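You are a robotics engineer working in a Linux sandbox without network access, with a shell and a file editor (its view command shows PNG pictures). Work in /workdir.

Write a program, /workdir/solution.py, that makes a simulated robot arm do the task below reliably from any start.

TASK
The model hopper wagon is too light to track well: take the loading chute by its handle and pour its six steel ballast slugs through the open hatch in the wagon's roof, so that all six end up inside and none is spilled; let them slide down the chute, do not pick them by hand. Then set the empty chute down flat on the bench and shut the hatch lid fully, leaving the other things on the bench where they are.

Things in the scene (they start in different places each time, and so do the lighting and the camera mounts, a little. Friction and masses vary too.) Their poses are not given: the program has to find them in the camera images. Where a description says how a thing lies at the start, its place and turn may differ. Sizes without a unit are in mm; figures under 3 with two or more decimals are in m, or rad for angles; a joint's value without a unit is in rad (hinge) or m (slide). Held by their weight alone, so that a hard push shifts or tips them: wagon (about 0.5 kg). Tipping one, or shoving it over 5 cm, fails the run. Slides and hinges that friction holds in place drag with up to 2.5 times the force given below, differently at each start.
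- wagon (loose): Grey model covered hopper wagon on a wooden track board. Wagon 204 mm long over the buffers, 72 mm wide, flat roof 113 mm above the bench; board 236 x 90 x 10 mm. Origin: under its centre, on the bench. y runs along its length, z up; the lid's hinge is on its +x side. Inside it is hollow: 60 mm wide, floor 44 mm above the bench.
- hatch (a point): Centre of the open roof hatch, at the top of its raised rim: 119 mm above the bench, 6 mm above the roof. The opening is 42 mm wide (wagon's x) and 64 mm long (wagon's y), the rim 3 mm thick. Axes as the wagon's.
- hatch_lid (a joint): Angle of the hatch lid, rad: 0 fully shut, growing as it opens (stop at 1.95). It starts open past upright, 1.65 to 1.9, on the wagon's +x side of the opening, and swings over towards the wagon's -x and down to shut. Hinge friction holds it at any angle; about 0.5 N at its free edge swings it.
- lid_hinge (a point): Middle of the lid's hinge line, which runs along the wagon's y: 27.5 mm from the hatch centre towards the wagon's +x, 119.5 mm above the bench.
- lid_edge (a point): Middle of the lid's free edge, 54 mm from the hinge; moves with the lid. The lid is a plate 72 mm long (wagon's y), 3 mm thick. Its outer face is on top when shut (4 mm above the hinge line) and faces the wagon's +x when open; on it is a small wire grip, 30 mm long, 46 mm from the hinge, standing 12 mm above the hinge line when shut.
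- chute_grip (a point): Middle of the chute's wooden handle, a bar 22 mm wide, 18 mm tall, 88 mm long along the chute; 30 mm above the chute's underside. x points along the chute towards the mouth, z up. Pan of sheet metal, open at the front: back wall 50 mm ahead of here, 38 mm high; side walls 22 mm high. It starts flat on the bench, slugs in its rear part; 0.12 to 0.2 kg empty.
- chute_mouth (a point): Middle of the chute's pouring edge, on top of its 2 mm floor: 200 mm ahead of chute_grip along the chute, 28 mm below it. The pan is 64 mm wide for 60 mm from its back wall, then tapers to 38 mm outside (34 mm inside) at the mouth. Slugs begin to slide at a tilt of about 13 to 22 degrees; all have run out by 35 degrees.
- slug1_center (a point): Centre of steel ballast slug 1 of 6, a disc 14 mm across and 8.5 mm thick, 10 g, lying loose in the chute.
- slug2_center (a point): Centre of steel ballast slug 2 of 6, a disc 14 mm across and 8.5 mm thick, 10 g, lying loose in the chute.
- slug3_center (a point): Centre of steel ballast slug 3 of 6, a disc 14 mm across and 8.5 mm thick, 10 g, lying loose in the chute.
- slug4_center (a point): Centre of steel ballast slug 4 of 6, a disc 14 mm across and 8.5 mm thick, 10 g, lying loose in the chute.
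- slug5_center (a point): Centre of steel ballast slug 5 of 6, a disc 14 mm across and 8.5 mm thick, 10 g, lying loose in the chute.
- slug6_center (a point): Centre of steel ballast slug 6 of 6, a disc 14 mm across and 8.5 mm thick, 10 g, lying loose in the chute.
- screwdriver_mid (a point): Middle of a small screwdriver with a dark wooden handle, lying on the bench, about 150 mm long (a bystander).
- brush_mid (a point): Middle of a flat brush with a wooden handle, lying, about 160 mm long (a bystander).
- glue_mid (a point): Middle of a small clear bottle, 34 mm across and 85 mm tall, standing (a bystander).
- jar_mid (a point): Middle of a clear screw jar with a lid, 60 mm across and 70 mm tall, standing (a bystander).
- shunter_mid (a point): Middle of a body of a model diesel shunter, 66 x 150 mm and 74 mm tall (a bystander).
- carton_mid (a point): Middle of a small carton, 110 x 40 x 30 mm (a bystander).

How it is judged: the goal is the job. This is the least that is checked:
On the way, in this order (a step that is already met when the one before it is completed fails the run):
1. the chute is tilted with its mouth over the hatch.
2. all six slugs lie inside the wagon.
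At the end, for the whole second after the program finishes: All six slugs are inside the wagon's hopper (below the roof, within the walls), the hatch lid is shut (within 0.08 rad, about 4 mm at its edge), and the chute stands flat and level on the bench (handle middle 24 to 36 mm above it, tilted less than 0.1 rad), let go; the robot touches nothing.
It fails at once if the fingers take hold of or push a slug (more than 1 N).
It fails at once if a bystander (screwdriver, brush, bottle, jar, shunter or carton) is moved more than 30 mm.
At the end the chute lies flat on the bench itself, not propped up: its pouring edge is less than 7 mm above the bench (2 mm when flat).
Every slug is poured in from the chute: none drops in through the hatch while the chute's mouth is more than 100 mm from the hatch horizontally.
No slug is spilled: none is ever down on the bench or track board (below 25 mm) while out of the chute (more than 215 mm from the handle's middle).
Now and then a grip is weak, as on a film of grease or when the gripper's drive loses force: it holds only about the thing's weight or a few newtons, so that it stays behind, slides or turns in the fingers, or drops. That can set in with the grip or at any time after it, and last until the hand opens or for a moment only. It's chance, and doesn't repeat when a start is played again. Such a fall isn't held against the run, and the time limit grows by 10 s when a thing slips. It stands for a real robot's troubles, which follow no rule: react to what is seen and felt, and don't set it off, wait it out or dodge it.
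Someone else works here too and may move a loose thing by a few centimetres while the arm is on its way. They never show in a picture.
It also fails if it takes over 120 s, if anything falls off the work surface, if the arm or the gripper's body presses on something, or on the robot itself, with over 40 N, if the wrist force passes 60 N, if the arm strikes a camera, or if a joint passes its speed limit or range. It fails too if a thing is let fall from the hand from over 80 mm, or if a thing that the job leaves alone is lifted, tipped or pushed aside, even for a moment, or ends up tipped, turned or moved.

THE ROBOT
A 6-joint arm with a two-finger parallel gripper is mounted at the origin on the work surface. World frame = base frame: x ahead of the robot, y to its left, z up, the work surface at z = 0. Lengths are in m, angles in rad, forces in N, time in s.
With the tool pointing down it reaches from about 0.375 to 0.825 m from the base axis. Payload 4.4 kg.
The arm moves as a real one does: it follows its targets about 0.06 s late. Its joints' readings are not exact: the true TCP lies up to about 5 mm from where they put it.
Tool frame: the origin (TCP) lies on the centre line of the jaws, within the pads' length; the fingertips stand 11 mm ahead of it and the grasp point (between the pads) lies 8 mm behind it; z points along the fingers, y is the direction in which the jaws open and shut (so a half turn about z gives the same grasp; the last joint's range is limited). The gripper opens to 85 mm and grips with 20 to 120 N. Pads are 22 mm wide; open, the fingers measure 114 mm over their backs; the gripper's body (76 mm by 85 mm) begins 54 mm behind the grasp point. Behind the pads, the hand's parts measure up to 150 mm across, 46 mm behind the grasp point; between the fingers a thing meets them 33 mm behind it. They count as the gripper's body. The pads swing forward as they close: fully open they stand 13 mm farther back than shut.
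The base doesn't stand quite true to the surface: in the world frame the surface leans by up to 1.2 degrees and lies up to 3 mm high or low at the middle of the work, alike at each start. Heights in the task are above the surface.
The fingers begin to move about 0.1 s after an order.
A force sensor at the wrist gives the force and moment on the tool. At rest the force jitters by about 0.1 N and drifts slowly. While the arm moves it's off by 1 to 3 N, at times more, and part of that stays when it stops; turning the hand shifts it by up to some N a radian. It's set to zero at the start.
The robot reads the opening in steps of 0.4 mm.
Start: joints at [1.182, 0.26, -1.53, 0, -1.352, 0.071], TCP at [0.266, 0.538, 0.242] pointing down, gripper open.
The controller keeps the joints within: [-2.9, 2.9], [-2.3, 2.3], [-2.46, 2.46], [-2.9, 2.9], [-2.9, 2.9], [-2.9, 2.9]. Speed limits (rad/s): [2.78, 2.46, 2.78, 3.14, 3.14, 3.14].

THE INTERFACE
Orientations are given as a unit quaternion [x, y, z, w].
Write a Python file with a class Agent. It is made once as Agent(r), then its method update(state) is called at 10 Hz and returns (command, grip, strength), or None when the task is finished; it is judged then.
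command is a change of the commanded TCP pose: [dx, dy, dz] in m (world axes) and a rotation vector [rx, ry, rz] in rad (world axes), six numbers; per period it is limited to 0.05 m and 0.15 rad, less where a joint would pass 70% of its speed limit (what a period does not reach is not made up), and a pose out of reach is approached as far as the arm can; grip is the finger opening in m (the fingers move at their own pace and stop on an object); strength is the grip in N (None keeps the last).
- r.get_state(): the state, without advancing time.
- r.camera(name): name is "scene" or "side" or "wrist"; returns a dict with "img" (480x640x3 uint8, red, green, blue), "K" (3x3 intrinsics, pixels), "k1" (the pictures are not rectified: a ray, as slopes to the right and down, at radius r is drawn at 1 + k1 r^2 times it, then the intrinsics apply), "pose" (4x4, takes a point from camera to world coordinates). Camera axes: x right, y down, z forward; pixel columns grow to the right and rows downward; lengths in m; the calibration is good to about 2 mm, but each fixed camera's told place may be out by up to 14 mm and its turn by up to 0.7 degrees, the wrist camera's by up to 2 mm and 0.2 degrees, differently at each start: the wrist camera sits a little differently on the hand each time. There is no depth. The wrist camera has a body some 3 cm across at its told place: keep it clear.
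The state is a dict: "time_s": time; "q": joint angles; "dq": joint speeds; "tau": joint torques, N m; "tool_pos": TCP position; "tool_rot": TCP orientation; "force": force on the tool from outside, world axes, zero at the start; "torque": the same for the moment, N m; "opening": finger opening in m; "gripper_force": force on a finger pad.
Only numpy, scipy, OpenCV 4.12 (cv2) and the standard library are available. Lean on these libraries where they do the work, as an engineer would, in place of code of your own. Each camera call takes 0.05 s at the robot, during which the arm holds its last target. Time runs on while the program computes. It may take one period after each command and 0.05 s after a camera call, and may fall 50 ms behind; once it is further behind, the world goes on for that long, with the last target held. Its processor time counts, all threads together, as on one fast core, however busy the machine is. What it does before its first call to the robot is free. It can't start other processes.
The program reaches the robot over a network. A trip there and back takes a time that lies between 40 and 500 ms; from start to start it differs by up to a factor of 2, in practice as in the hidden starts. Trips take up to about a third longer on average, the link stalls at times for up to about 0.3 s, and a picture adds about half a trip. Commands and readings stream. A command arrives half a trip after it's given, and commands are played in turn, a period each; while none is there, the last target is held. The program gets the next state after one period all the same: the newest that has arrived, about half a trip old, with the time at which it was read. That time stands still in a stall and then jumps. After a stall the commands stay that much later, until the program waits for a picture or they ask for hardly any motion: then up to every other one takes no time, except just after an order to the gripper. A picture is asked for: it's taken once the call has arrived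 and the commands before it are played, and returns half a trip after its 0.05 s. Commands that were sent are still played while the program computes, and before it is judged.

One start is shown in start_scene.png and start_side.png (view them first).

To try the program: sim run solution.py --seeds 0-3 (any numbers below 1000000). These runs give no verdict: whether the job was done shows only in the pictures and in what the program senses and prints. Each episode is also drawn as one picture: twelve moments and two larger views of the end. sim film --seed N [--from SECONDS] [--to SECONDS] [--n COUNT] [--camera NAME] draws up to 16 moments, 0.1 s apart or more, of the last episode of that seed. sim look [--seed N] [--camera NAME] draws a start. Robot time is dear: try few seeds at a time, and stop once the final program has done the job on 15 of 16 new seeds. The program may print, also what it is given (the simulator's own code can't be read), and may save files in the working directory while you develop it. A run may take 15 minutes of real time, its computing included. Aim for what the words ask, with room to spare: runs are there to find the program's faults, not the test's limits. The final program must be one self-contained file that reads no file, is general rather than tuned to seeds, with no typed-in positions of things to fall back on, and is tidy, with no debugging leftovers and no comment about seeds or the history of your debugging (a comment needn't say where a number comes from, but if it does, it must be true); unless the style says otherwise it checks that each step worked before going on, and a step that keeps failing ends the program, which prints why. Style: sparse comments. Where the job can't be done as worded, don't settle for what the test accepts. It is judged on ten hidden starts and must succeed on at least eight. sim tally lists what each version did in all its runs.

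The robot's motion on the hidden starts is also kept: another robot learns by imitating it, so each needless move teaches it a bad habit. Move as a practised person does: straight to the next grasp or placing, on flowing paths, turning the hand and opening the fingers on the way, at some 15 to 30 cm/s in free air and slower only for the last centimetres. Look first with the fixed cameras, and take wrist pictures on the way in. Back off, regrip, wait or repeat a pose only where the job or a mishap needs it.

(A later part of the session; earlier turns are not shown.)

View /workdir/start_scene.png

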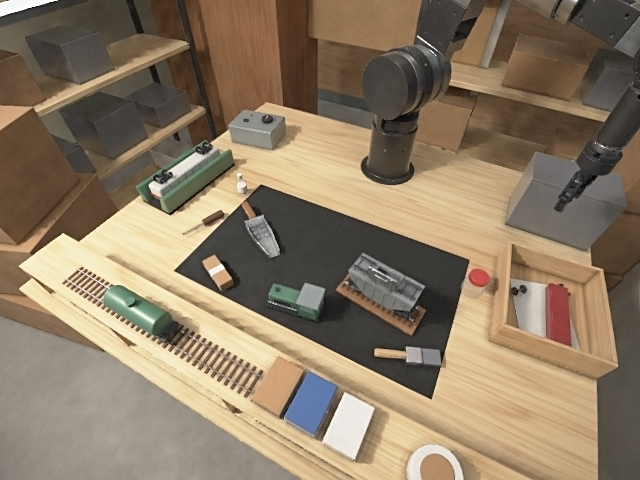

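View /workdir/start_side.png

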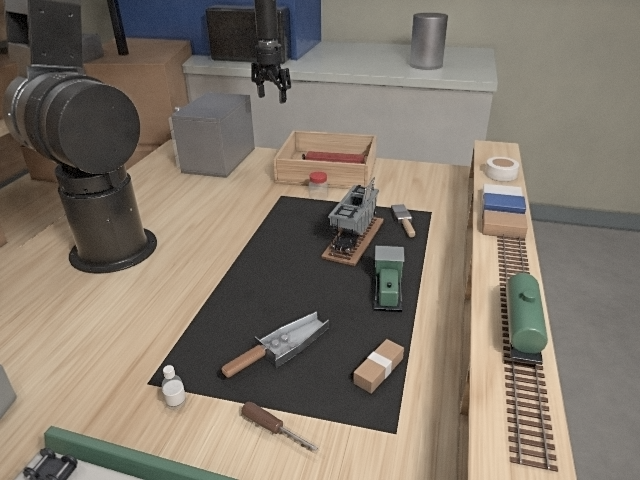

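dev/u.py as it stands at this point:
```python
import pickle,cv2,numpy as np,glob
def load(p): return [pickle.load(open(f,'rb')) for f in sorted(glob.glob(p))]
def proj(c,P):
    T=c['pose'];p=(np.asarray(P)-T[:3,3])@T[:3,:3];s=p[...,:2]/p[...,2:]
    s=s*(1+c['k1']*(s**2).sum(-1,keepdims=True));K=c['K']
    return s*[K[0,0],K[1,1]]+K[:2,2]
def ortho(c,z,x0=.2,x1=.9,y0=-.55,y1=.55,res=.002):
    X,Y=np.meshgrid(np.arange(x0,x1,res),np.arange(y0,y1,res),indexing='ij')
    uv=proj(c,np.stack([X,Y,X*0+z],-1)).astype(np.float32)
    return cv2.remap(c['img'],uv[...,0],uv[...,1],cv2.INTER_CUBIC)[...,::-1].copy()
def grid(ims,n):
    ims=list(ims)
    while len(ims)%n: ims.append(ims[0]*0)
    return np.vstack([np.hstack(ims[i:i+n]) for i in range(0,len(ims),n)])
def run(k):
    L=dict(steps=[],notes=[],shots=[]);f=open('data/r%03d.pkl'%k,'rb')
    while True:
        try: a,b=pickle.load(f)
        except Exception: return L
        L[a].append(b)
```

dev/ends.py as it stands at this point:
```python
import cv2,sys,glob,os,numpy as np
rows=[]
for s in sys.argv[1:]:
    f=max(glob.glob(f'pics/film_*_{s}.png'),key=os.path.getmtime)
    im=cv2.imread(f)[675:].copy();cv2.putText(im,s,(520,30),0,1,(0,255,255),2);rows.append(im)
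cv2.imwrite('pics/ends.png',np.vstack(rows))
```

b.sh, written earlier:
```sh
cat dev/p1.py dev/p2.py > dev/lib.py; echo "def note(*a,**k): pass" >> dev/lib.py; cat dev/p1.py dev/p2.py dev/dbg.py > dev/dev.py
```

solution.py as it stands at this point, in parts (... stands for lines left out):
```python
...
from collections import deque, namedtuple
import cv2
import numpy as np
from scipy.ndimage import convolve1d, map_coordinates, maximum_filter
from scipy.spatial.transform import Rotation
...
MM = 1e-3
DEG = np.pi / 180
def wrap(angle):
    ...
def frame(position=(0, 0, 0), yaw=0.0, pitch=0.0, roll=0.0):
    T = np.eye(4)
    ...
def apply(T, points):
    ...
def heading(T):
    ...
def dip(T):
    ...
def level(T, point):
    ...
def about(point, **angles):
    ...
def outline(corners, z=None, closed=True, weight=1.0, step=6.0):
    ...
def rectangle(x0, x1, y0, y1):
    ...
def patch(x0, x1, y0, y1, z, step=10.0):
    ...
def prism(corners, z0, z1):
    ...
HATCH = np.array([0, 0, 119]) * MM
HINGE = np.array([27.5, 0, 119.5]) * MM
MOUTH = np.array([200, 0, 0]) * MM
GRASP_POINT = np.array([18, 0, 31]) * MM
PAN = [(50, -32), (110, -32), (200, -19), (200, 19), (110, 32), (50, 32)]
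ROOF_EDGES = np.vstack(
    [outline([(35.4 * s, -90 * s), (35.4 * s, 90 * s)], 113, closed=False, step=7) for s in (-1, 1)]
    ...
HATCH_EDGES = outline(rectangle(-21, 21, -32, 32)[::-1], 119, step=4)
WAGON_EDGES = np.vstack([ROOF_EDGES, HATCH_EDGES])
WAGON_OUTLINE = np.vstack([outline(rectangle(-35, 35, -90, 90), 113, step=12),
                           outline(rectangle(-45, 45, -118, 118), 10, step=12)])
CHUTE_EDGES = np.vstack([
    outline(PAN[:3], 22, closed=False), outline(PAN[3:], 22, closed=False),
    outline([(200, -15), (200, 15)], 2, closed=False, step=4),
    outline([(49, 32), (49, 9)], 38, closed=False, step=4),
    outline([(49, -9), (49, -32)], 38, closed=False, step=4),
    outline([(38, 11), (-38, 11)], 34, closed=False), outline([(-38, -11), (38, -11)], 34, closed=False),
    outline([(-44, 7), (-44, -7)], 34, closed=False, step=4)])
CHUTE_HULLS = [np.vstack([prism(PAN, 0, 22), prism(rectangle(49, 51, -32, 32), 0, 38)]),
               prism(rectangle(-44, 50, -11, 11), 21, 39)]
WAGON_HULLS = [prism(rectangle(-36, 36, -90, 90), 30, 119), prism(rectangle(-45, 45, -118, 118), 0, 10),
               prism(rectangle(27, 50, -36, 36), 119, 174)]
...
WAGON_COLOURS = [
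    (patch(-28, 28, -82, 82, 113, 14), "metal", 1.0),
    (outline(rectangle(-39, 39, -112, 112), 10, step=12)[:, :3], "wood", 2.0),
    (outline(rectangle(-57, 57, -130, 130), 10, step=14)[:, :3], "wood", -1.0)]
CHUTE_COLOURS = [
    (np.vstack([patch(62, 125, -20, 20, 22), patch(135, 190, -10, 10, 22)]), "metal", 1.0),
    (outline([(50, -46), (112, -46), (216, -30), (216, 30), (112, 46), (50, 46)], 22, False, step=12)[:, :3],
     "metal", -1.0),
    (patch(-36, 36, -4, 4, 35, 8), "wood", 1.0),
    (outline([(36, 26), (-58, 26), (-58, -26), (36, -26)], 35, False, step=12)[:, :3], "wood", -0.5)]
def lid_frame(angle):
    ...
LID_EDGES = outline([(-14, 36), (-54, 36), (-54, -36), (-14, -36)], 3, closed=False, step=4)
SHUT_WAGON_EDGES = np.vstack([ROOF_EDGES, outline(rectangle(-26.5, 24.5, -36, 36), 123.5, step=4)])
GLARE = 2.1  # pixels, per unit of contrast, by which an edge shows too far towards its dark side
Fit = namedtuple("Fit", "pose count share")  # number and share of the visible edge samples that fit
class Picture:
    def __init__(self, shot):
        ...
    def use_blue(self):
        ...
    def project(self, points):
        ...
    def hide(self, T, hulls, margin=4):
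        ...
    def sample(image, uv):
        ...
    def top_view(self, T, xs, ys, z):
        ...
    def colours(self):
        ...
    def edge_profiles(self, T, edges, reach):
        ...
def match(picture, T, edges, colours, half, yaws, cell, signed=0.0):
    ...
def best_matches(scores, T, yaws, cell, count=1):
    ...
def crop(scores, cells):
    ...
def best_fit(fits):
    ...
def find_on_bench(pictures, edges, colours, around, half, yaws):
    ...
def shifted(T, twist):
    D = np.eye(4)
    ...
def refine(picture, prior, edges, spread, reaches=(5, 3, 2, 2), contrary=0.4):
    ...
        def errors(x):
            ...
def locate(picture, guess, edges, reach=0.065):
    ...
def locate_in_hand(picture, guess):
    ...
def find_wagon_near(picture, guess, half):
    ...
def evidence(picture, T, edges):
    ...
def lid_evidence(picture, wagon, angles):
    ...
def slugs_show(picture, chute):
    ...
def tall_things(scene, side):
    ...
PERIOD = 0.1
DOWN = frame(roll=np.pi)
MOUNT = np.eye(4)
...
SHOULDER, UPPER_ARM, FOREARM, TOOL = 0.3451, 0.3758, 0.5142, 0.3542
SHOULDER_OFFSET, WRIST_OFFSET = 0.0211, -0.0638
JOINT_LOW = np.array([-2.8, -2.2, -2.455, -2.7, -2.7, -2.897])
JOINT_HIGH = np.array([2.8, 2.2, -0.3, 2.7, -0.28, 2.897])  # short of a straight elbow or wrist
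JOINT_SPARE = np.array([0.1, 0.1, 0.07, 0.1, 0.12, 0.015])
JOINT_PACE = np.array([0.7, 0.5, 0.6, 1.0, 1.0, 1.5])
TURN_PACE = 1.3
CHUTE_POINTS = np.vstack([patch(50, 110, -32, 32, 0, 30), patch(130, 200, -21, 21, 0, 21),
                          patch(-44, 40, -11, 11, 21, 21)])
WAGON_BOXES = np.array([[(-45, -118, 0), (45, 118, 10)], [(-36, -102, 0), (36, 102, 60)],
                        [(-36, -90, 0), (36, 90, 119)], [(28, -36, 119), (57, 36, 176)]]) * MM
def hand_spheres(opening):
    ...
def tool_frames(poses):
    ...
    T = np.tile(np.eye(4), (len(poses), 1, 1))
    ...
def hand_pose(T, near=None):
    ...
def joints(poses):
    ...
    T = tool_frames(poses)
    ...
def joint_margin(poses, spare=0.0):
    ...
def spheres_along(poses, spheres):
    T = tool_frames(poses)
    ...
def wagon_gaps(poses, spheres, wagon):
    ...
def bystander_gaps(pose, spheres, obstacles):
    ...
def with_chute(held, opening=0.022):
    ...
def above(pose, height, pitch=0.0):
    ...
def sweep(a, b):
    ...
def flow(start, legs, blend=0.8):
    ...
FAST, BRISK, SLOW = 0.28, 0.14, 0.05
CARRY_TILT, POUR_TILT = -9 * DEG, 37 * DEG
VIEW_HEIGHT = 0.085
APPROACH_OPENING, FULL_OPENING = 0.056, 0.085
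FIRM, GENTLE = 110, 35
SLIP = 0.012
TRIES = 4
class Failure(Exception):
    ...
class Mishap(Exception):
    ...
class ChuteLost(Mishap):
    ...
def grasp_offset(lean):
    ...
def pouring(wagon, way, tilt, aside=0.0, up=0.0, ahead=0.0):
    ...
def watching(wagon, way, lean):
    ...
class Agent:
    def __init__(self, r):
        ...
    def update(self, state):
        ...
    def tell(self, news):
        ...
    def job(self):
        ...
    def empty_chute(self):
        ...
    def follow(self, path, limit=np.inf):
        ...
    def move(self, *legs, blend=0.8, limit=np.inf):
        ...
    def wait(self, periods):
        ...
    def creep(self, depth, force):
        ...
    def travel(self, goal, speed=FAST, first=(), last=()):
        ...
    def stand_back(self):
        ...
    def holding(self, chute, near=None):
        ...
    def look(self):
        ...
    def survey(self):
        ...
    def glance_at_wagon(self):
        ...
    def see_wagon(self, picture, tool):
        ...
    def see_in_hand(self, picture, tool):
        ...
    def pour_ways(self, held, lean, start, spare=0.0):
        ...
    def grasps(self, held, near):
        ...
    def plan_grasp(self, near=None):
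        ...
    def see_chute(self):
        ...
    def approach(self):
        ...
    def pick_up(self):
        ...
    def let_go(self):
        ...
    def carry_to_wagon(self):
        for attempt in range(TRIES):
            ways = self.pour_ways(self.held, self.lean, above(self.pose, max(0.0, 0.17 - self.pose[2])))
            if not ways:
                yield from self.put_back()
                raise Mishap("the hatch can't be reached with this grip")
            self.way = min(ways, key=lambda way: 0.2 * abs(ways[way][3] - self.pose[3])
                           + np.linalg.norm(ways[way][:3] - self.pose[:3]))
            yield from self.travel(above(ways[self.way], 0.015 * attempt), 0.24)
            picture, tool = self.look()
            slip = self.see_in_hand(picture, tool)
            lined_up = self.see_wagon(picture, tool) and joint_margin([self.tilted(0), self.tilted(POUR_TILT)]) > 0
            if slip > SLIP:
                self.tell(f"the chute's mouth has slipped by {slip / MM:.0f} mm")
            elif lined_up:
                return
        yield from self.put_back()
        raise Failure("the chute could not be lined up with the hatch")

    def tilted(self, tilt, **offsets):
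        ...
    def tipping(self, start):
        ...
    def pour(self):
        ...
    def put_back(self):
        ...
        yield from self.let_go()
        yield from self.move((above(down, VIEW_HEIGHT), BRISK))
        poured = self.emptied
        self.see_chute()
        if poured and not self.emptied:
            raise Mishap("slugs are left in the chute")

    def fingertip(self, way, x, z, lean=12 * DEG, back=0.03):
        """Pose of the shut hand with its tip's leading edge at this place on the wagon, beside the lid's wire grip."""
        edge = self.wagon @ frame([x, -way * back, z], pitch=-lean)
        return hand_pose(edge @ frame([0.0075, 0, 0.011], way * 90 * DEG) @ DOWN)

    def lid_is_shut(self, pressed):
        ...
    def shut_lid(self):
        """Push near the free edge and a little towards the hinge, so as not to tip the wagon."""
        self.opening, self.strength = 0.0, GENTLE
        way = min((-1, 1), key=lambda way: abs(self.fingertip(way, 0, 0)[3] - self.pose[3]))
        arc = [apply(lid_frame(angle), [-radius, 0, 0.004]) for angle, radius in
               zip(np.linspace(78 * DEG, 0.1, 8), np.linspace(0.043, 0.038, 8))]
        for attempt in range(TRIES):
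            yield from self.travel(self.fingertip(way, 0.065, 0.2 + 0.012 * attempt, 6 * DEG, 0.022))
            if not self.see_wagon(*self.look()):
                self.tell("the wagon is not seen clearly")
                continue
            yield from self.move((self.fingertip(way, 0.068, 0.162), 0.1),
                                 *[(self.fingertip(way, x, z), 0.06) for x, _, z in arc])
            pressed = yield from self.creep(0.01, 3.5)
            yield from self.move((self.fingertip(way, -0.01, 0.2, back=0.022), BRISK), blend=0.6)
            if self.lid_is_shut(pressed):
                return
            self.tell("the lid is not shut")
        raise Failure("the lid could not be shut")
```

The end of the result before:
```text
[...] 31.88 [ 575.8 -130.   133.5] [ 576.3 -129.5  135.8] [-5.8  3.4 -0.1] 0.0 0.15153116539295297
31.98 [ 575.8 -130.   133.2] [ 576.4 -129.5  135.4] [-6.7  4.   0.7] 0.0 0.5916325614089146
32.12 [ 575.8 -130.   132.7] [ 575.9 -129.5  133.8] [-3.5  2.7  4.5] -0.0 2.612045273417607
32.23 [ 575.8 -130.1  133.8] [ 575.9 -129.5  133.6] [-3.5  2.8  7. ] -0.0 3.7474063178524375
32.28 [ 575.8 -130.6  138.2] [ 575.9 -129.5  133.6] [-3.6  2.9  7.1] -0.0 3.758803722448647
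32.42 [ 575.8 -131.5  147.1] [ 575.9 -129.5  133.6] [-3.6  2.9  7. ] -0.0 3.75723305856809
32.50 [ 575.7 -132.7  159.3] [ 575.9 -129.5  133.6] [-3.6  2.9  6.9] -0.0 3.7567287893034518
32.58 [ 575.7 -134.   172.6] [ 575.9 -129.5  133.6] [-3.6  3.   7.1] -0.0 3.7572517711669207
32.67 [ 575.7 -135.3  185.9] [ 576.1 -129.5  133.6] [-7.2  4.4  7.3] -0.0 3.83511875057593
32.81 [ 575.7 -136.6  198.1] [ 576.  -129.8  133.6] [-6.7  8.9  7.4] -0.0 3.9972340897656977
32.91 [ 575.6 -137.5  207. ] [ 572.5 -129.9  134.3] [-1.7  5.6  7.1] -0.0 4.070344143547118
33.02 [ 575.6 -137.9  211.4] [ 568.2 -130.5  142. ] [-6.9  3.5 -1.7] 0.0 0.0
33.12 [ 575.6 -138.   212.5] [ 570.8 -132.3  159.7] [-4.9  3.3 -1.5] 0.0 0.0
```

```bash
cd /workdir; python3 - <<'E'
import sys;sys.path.insert(0,'dev')
from u import *
from lib import *
np.set_printoptions(precision=1,suppress=True)
for k in [19,20,21,22,23,24,25,26,28,29,30]:
    L=run(k);w=[n for n in L['notes'] if n['tag']=='wagon'][-2];W=w['a'][0]
    S=[s for s in L['steps'] if s[0]['time_s']>w['t']];F0=np.median([s[0]['force'] for s in S[:8]],0)
    print(k,end=' ')
    for st,p,o in S:
        q=apply(np.linalg.inv(W),st['tool_pos'])*1e3
        if q[0]>10 and q[2]<185 and (st['gripper_force']>0.05): print('(%.0f,%.0f F%.0f g%.1f)'%(q[0],q[2],np.linalg.norm(st['force']-F0),st['gripper_force']),end='')
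    print()
E
sim film --seed 110 --from 27.7 --to 28.4 --n 8 --camera side;sim film --seed 110 --from 27.7 --to 28.4 --n 8 --camera wrist
```

```text
19 (48,176 F1 g0.6)(47,176 F1 g0.7)(41,176 F2 g0.7)(33,175 F2 g0.5)(29,174 F1 g0.5)(21,172 F1 g0.5)(18,171 F1 g0.5)(10,166 F1 g0.6)
20 (47,176 F1 g0.4)(43,177 F1 g0.5)(35,176 F1 g0.6)(29,174 F1 g0.5)(24,173 F1 g0.5)(19,171 F1 g0.5)(15,170 F1 g0.5)
21 (45,176 F3 g1.0)(39,176 F6 g1.9)(34,176 F5 g1.5)(29,175 F4 g1.0)(23,173 F3 g0.7)(17,171 F2 g0.5)(12,167 F2 g0.6)
22 (54,175 F1 g0.3)(52,175 F1 g0.3)(47,176 F1 g0.4)(41,176 F2 g0.5)(31,175 F1 g0.4)(26,174 F1 g0.3)(21,172 F1 g0.3)(14,169 F1 g0.4)(11,167 F1 g0.4)
23 (46,176 F2 g0.5)(40,176 F1 g0.5)(35,175 F1 g0.4)(31,175 F1 g0.4)(23,173 F1 g0.4)(18,171 F1 g0.3)(13,168 F1 g0.4)
24 (46,176 F1 g0.4)(40,176 F2 g0.6)(35,175 F2 g0.5)(27,174 F2 g0.4)(21,172 F1 g0.4)(18,171 F1 g0.4)(12,167 F2 g0.4)
25 (49,176 F0 g0.3)(44,176 F1 g0.5)(38,176 F1 g0.4)(33,175 F1 g0.3)(26,174 F1 g0.3)(23,173 F1 g0.3)(17,171 F0 g0.3)(13,168 F1 g0.3)
26 (51,176 F1 g0.4)(46,176 F2 g0.9)(40,176 F1 g0.5)(33,175 F1 g0.5)(32,175 F1 g0.4)(24,173 F1 g0.4)(16,170 F1 g0.4)(11,168 F1 g0.4)
28 (56,174 F1 g0.5)(52,175 F1 g0.3)(45,176 F1 g0.4)(38,176 F1 g0.4)(32,175 F1 g0.3)(28,174 F1 g0.3)(22,173 F1 g0.3)(17,170 F1 g0.3)(12,168 F1 g0.3)
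29 (54,175 F4 g2.0)(50,176 F6 g2.7)(46,177 F8 g2.8)(40,177 F4 g1.4)(32,175 F2 g0.5)(26,173 F1 g0.5)(20,172 F1 g0.5)(16,170 F1 g0.4)
30 (49,176 F3 g1.4)(46,176 F27 g9.1)(39,175 F3 g0.6)(32,174 F1 g0.5)(27,173 F1 g0.4)(22,172 F1 g0.4)(16,170 F1 g0.4)(11,167 F1 g0.5)
picture: /workdir/pics/part_5_110.png
picture: /workdir/pics/part_6_110.png
```

View /workdir/pics/part_6_110.png

```bash
cd /workdir; python3 - <<'E'
import cv2,numpy as np
im=cv2.imread('pics/part_5_110.png');print(im.shape)
t=[im[r*300:(r+1)*300,c*400:(c+1)*400][110:210,160:260] for r in range(3) for c in range(3)][:8]
t=[cv2.resize(x,None,fx=4,fy=4,interpolation=cv2.INTER_CUBIC) for x in t]
cv2.imwrite('pics/v2.png',np.vstack([np.hstack(t[:4]),np.hstack(t[4:])]))
import sys;sys.path.insert(0,'dev')
from u import *
from lib import *
np.set_printoptions(precision=2,suppress=True)
for k in (30,29,21):
  L=run(k);w=[n for n in L['notes'] if n['tag']=='wagon'][-2];W=w['a'][0]
  S=[s for s in L['steps'] if s[0]['time_s']>w['t']];F0=np.median([s[0]['force'] for s in S[:8]],0);M0=np.median([s[0]['torque'] for s in S[:8]],0)
  for st,p,o in S:
    if st['gripper_force']>1.2 and st['tool_pos'][2]>.16:
        R=Rotation.from_quat(st['tool_rot']);print(k,'Fw',(st['force']-F0)@W[:3,:3],'Ft',R.inv().apply(st['force']-F0),'Mt',R.inv().apply(st['torque']-M0),st['gripper_force'],'toolz',R.apply([0,0,1])@W[:3,:3])
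E
```

View /workdir/pics/v2.png

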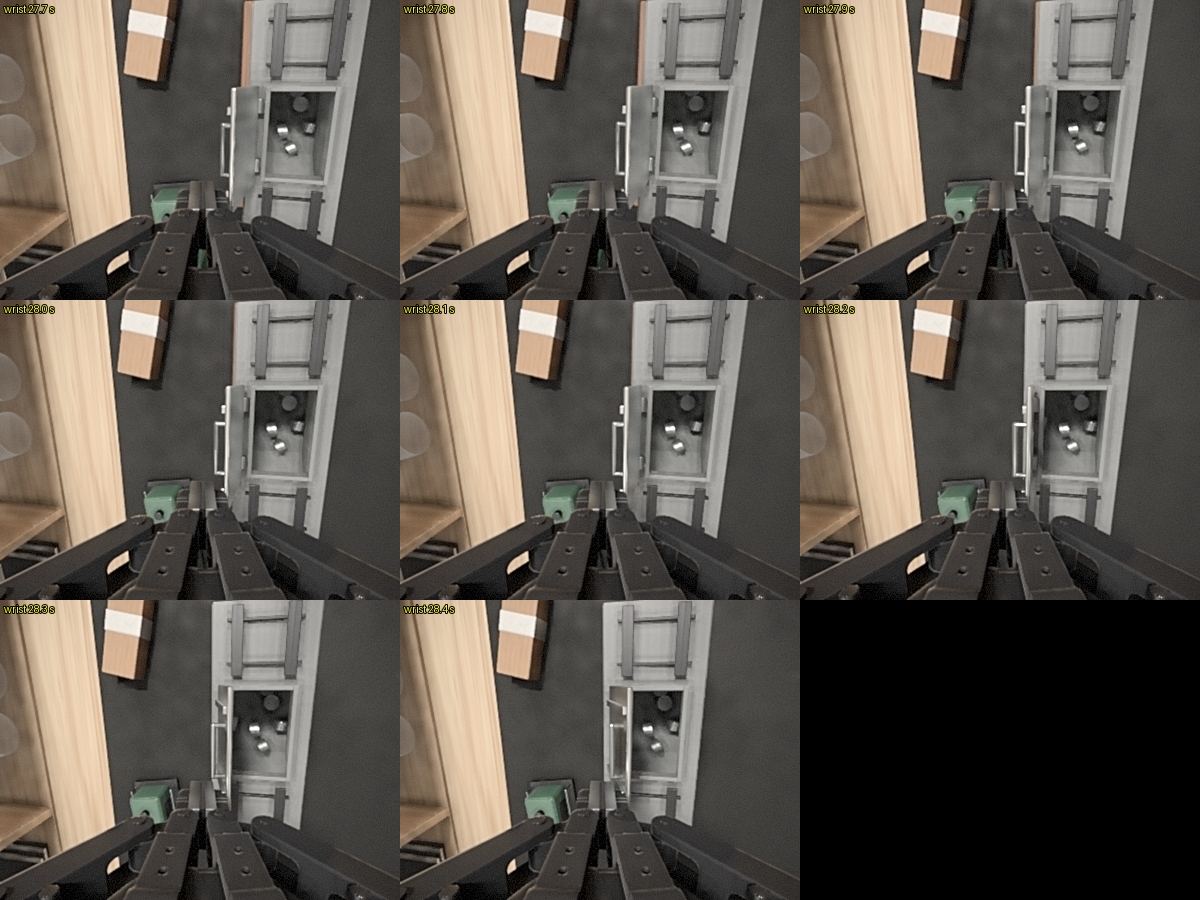

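```text
(900, 1200, 3)
30 Fw [ 1.51 -2.15  2.17] Ft [ 2.15 -1.93 -1.8 ] Mt [ 0.25  0.38 -0.04] 1.3895470462739468 toolz [ 0.21 -0.   -0.98]
30 Fw [ 4.89  7.76 25.03] Ft [ -7.74 -10.08 -23.43] Mt [ 1.42 -1.48  0.11] 9.117114543914795 toolz [ 0.21 -0.   -0.98]
29 Fw [2.14 1.16 3.76] Ft [ 1.16  2.88 -3.23] Mt [-0.41  0.2   0.03] 2.014434076845646 toolz [ 0.21  0.   -0.98]
29 Fw [2.12 2.39 5.65] Ft [ 2.4   3.26 -5.07] Mt [-0.49  0.48  0.03] 2.6746095344424248 toolz [ 0.21  0.   -0.98]
29 Fw [1.6  3.13 6.91] Ft [ 3.15  3.03 -6.4 ] Mt [-0.44  0.53  0.04] 2.792333699762821 toolz [ 0.21  0.   -0.98]
29 Fw [1.32 1.67 3.63] Ft [ 1.68  2.07 -3.25] Mt [-0.22  0.27  0.02] 1.4191481843590736 toolz [ 0.22  0.   -0.98]
21 Fw [ 1.34 -1.82  5.56] Ft [-1.81  2.47 -5.15] Mt [-0.26 -0.26 -0.03] 1.9012701697647572 toolz [ 0.21  0.   -0.98]
21 Fw [ 1.   -0.91  4.45] Ft [-0.9   1.91 -4.15] Mt [-0.15 -0.24 -0.02] 1.4828289672732353 toolz [ 0.21  0.   -0.98]
```

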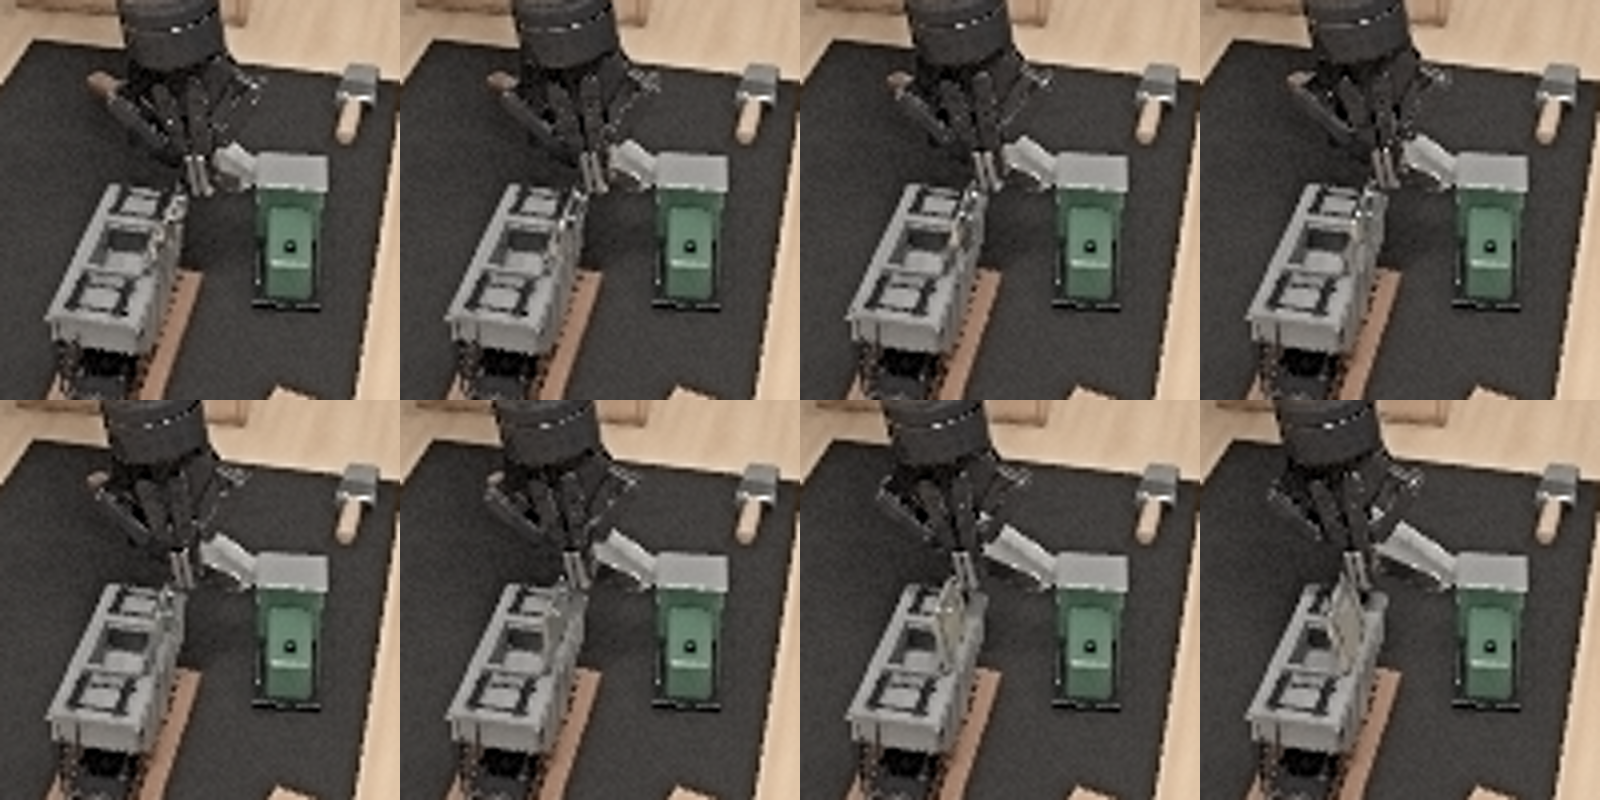

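```bash
cd /workdir; python3 - <<'E'
s=open('solution.py').read()
def rep(a,b):
    global s
    assert s.count(a)==1,a
    s=s.replace(a,b)
rep('''    def fingertip(self, way, x, z, lean=12 * DEG, back=0.03):''','''    def fingertip(self, way, x, z, lean, back=0.03):''')
rep('''        """Push near the free edge and a little towards the hinge, so as not to tip the wagon."""''',
'''        """Push near the free edge and a little towards the hinge, so as not to tip the wagon.
        The tip leads at first, or the lid's edge would wedge against the finger's back."""''')
rep("self.fingertip(way, 0, 0)[3]","self.fingertip(way, 0, 0, 0)[3]")
rep('''        for attempt in range(TRIES):
            yield from self.travel(self.fingertip''','''        leans = np.linspace(-4, 12, 8) * DEG
        for attempt in range(TRIES):
            yield from self.travel(self.fingertip''')
rep('''(self.fingertip(way, 0.068, 0.162), 0.1),
                                 *[(self.fingertip(way, x, z), 0.06) for x, _, z in arc])''','''(self.fingertip(way, 0.068, 0.162, leans[0]), 0.1),
                                 *[(self.fingertip(way, x, z, lean), 0.06) for (x, _, z), lean in zip(arc, leans)])''')
rep("self.fingertip(way, -0.01, 0.2, back=0.022)","self.fingertip(way, -0.01, 0.2, leans[-1], 0.022)")
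open('solution.py','w').write(s)
E
sh dev/b.sh; python3 - <<'E'
import sys;sys.path.insert(0,'dev')
from lib import *
a=Agent.__new__(Agent)
for x in (.43,.55,.62,.66,.69):
  r=[]
  for y in (-.3,0,.3):
    for way in (-1,1):
      m=[]
      for yaw in (-.3,0,.3):
        a.wagon=frame([x,y,0],yaw);m.append(joint_margin([a.fingertip(way,.068,.162,-4*DEG),a.fingertip(way,.065,.2,6*DEG),a.fingertip(way,-.01,.125,12*DEG)]))
      r.append('%.2f'%min(m))
  print(x,r)
E
sim run dev/dev.py --seeds 110; python3 - <<'E'
import sys;sys.path.insert(0,'dev')
from u import *
from lib import *
for k in [31]:
    L=run(k);w=[n for n in L['notes'] if n['tag']=='wagon'][-2];W=w['a'][0]
    S=[s for s in L['steps'] if s[0]['time_s']>w['t']];F0=np.median([s[0]['force'] for s in S[:8]],0)
    for st,p,o in S:
        q=apply(np.linalg.inv(W),st['tool_pos'])*1e3
        print('(%.0f,%.0f F%.0f g%.1f)'%(q[0],q[2],np.linalg.norm(st['force']-F0),st['gripper_force']),end='')
E
```

```text
0.43 ['0.36', '0.24', '0.12', '0.10', '0.06', '0.34']
0.55 ['0.63', '0.38', '0.43', '0.41', '0.23', '0.62']
0.62 ['0.59', '0.45', '0.62', '0.61', '0.31', '0.59']
0.66 ['0.38', '0.33', '0.64', '0.64', '0.32', '0.37']
0.69 ['0.15', '0.08', '0.54', '0.54', '0.07', '0.15']
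seed 110: ran (35.96 s, 1.68 s of it while the program computed)
  peaks (forces smoothed over 0.04 s; joint_speed as a share of its limit): {'wrist_N': 19.94, 'joint_speed': 0.44}
  printed:
    log 31
    0.0 plan 38 0 0.217 0.101
    4.5 chute [477.9 227.5 -3.8 | -32.2 -0.6 0.0] 63 0.955 from [490.0 235.0 0.0 | -32.0 0.0 0.0]
    4.5 plan 38 0 0.217 0.101
    6.2 glance [578.8 -153.5 -0.0 | 0.1 0.0 0.0] 2.88
    8.1 hand [0.2 -0.8 -0.5 | 0.3 -0.7 0.2] 62 0.939
    10.8 hand [0.7 -0.9 -1.5 | 0.3 -0.8 0.2] 60 0.909
    10.8 wagon [582.9 -160.2 0.9 | -0.4 0.0 0.0] 160 0.777 from [578.9 -153.9 -0.0 | 0.1 0.0 0.0]
    11.4 wagon [582.9 -160.2 0.9 | -0.4 0.0 0.0] 155 0.752 from [582.9 -160.2 0.9 | -0.4 0.0 0.0]
    16.7 hand [-0.2 -0.8 -0.5 | -0.0 0.0 0.2] 61 0.897 mouth [-1.8 17.0 129.7 | -85.4 37.8 -0.2]
    21.1 creep True -3.82 1.42
    23.1 chute [477.9 226.9 -4.2 | -32.3 -0.7 0.1] 70 0.972 from [477.6 227.6 -3.6 | -32.2 0.0 0.0]
    26.2 wagon [580.4 -160.1 0.2 | -0.6 0.0 0.0] 162 0.853 from [582.9 -160.2 0.9 | -0.4 0.0 0.0]
    32.8 creep True -7.95 3.74
    34.3 wagon [580.1 -160.2 -1.7 | -0.3 0.0 0.0] 135 0.789 from [580.4 -160.1 0.2 | -0.6 0.0 0.0]
    34.3 lid 1
    34.3 lid 0.986
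    Done: the chute is empty and flat on the bench, and the lid is shut.
seed 110 drawn, picture: /workdir/pics/film_62_110.png
1 run
(74,214 F0 g0.0)(74,213 F0 g0.0)(74,213 F0 g0.0)(74,213 F1 g0.0)(73,212 F0 g0.0)(73,210 F0 g0.0)(74,207 F0 g0.0)(75,200 F1 g0.0)(74,193 F1 g0.0)(74,184 F1 g0.0)(73,175 F0 g0.0)(71,170 F0 g0.0)(71,170 F0 g0.0)(71,170 F0 g0.0)(53,174 F1 g0.4)(51,178 F1 g0.0)(52,177 F1 g0.0)(46,172 F3 g1.0)(39,170 F1 g0.5)(33,170 F1 g0.4)(30,171 F1 g0.4)(23,171 F1 g0.5)(18,169 F2 g0.5)(13,167 F2 g0.5)(10,165 F1 g0.5)(5,161 F2 g0.6)(2,157 F2 g0.6)(-3,150 F2 g0.6)(-5,147 F1 g0.5)(-6,144 F1 g0.5)(-6,143 F1 g0.5)(-5,142 F0 g0.0)(-4,142 F0 g0.0)(-4,142 F1 g0.5)(-5,141 F1 g0.5)(-5,140 F1 g0.5)(-5,140 F1 g0.5)(-5,140 F1 g0.5)(-5,140 F1 g0.5)(-5,140 F0 g0.0)(-4,140 F1 g0.6)(-4,139 F1 g0.6)(-4,139 F1 g0.6)(-4,138 F1 g0.6)(-4,138 F1 g0.5)(-4,138 F1 g0.4)(-4,138 F0 g0.2)(-4,138 F0 g0.1)(-4,138 F1 g0.5)(-5,137 F1 g0.5)(-5,137 F1 g0.5)(-5,136 F1 g0.5)(-5,136 F1 g0.5)(-5,136 F1 g0.5)(-5,136 F1 g0.6)(-4,136 F1 g0.6)(-5,134 F1 g0.5)(-5,134 F3 g1.1)(-5,134 F3 g1.1)(-5,134 F3 g1.1)(-5,134 F2 g1.1)(-5,134 F3 g1.2)(-4,134 F2 g1.0)(-4,133 F12 g5.4)(-4,133 F19 g8.7)(-4,133 F20 g9.1)(-4,133 F20 g9.2)(-4,133 F19 g9.2)(-4,133 F20 g9.2)(-4,133 F19 g9.1)(-10,136 F1 g0.0)(-12,142 F1 g0.0)(-9,161 F2 g0.0)(-4,190 F0 g0.0)
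```

```bash
cd /workdir; python3 - <<'E'
import sys;sys.path.insert(0,'dev')
from u import *
from lib import *
for k in [19,20,21,22,23,24,25,26,28,29,30,31]:
    L=run(k);c=[n for n in L['notes'] if n['tag']=='creep'][-1];w=[n for n in L['notes'] if n['tag']=='wagon'][-2];W=w['a'][0]
    S=[s for s in L['steps'] if c['t']-c['a'][2]-.3<s[0]['time_s']<c['t']+.5];F0=np.median([s[0]['force'] for s in S[:8]],0)
    z=[apply(np.linalg.inv(W),s[0]['tool_pos'])[2]*1e3 for s in S]
    print(k,'depth %.1f time %.1f'%c['a'][1:3],'z early',np.round(z[3:12],1),'min %.1f'%min(z),'peak %.0f'%max(s[0]['force'][2]-F0[2] for s in S))
E
```

```text
19 depth -4.9 time 2.1 z early [149.4 147.5 144.7 143.  141.1 140.2 140.1 140.1 140.1] min 135.8 peak 5
20 depth -6.5 time 2.2 z early [143.6 142.8 141.9 140.9 140.3 140.2 140.2 140.2 139.5] min 134.4 peak 15
21 depth -7.0 time 2.8 z early [144.7 143.5 142.8 141.3 140.7 140.1 140.1 140.1 140.1] min 133.7 peak 6
22 depth -6.0 time 2.9 z early [150.  146.5 143.5 142.7 141.5 140.5 140.2 140.2 140.2] min 134.7 peak 21
23 depth -6.3 time 2.7 z early [146.9 143.8 143.2 142.7 142.7 142.7 140.3 140.2 140.2] min 134.4 peak 18
24 depth -6.1 time 2.5 z early [144.9 144.9 142.5 142.5 142.1 140.9 140.3 140.1 140.2] min 134.7 peak 21
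25 depth -5.0 time 1.8 z early [143.5 143.3 142.4 141.6 140.4 140.1 140.1 140.1 140.1] min 135.9 peak 10
26 depth -6.6 time 2.8 z early [144.8 142.9 142.  140.6 140.1 140.1 140.1 140.1 140.1] min 133.9 peak 12
28 depth -6.5 time 2.4 z early [143.1 142.9 142.8 141.9 140.7 140.2 140.1 140.1 140.1] min 134.2 peak 13
29 depth -6.9 time 2.5 z early [143.  142.3 142.  141.4 140.7 140.3 140.2 140.1 139.9] min 134.1 peak 12
30 depth -7.1 time 3.2 z early [153.4 147.  144.1 143.  142.7 142.6 142.  140.9 140.2] min 133.4 peak 6
31 depth -8.0 time 3.7 z early [156.8 149.9 146.5 144.  143.3 142.2 142.2 141.9 141.1] min 132.9 peak 16
```

```bash
cd /workdir; sed -i 's/np.linspace(78 \* DEG, 0.1, 8)/np.linspace(78 * DEG, 4 * DEG, 8)/; s/self.fingertip(way, 0.068, 0.162, leans\[0\])/self.fingertip(way, 0.068, 0.159, leans[0])/' solution.py; sh dev/b.sh; sed -n '/def fingertip/,$p' solution.py; awk 'length>120' solution.py
python3 - <<'E'
import ast,re,collections
s=open('/workdir/solution.py').read();t=ast.parse(s)
names=[n.name for n in ast.walk(t) if isinstance(n,(ast.FunctionDef,ast.ClassDef))]+[n.id for n in ast.walk(t) if isinstance(n,ast.Name) and isinstance(n.ctx,ast.Store)]+[n.attr for n in ast.walk(t) if isinstance(n,ast.Attribute) and isinstance(n.ctx,ast.Store)]
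print('unused:',{n for n in names if len(re.findall(r'\b'+n+r'\b',s))<2})
E
sim run solution.py --seeds 200-203; python3 dev/ends.py 200 201 202 203
```

View /workdir/pics/ends.png

```text
    def fingertip(self, way, x, z, lean, back=0.03):
        """Pose of the shut hand with its tip's leading edge at this place on the wagon, beside the lid's wire grip."""
        edge = self.wagon @ frame([x, -way * back, z], pitch=-lean)
        return hand_pose(edge @ frame([0.0075, 0, 0.011], way * 90 * DEG) @ DOWN)

    def lid_is_shut(self, pressed):
        picture = self.look()[0].use_blue()
        wagon = locate(picture, self.wagon, SHUT_WAGON_EDGES, 0.045).pose
        stayed = np.linalg.norm(apply(wagon, HATCH) - apply(self.wagon, HATCH)) < 0.01
        shut = lid_evidence(picture, wagon, (0.0, 0.03))
        ajar = lid_evidence(picture, wagon, np.arange(0.12, 0.8, 0.04))
        return evidence(picture, wagon, HATCH_EDGES) < 0.6 and shut > ajar - (0.2 if pressed and stayed else 0.0)

    def shut_lid(self):
        """Push near the free edge and a little towards the hinge, so as not to tip the wagon.
        The tip leads at first, or the lid's edge would wedge against the finger's back."""
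        self.opening, self.strength = 0.0, GENTLE
        way = min((-1, 1), key=lambda way: abs(self.fingertip(way, 0, 0, 0)[3] - self.pose[3]))
        arc = [apply(lid_frame(angle), [-radius, 0, 0.004]) for angle, radius in
               zip(np.linspace(78 * DEG, 4 * DEG, 8), np.linspace(0.043, 0.038, 8))]
        leans = np.linspace(-4, 12, 8) * DEG
        for attempt in range(TRIES):
            yield from self.travel(self.fingertip(way, 0.065, 0.2 + 0.012 * attempt, 6 * DEG, 0.022))
            if not self.see_wagon(*self.look()):
                self.tell("the wagon is not seen clearly")
                continue
            yield from self.move((self.fingertip(way, 0.068, 0.159, leans[0]), 0.1),
                                 *[(self.fingertip(way, x, z, lean), 0.06) for (x, _, z), lean in zip(arc, leans)])
            pressed = yield from self.creep(0.01, 3.5)
            yield from self.move((self.fingertip(way, -0.01, 0.2, leans[-1], 0.022), BRISK), blend=0.6)
            if self.lid_is_shut(pressed):
                return
            self.tell("the lid is not shut")
        raise Failure("the lid could not be shut")
unused: {'update', 'Agent'}
seed 200: ran (38.13 s, 2.44 s of it while the program computed)
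  peaks (forces smoothed over 0.04 s; joint_speed as a share of its limit): {'wrist_N': 17.56, 'joint_speed': 0.31}
  printed:
    Done: the chute is empty and flat on the bench, and the lid is shut.
seed 201: ran (39.08 s, 2.83 s of it while the program computed)
  peaks (forces smoothed over 0.04 s; joint_speed as a share of its limit): {'wrist_N': 14.04, 'joint_speed': 0.32}
  printed:
    Done: the chute is empty and flat on the bench, and the lid is shut.
seed 202: ran (38.43 s, 2.19 s of it while the program computed)
  peaks (forces smoothed over 0.04 s; joint_speed as a share of its limit): {'wrist_N': 10.6, 'joint_speed': 0.3}
  printed:
    Done: the chute is empty and flat on the bench, and the lid is shut.
seed 203: ran (38.56 s, 2.96 s of it while the program computed)
  peaks (forces smoothed over 0.04 s; joint_speed as a share of its limit): {'wrist_N': 14.13, 'joint_speed': 0.32}
  printed:
    Done: the chute is empty and flat on the bench, and the lid is shut.
seed 200 drawn, picture: /workdir/pics/film_66_200.png
seed 201 drawn, picture: /workdir/pics/film_66_201.png
seed 202 drawn, picture: /workdir/pics/film_66_202.png
seed 203 drawn, picture: /workdir/pics/film_66_203.png
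4 run
```

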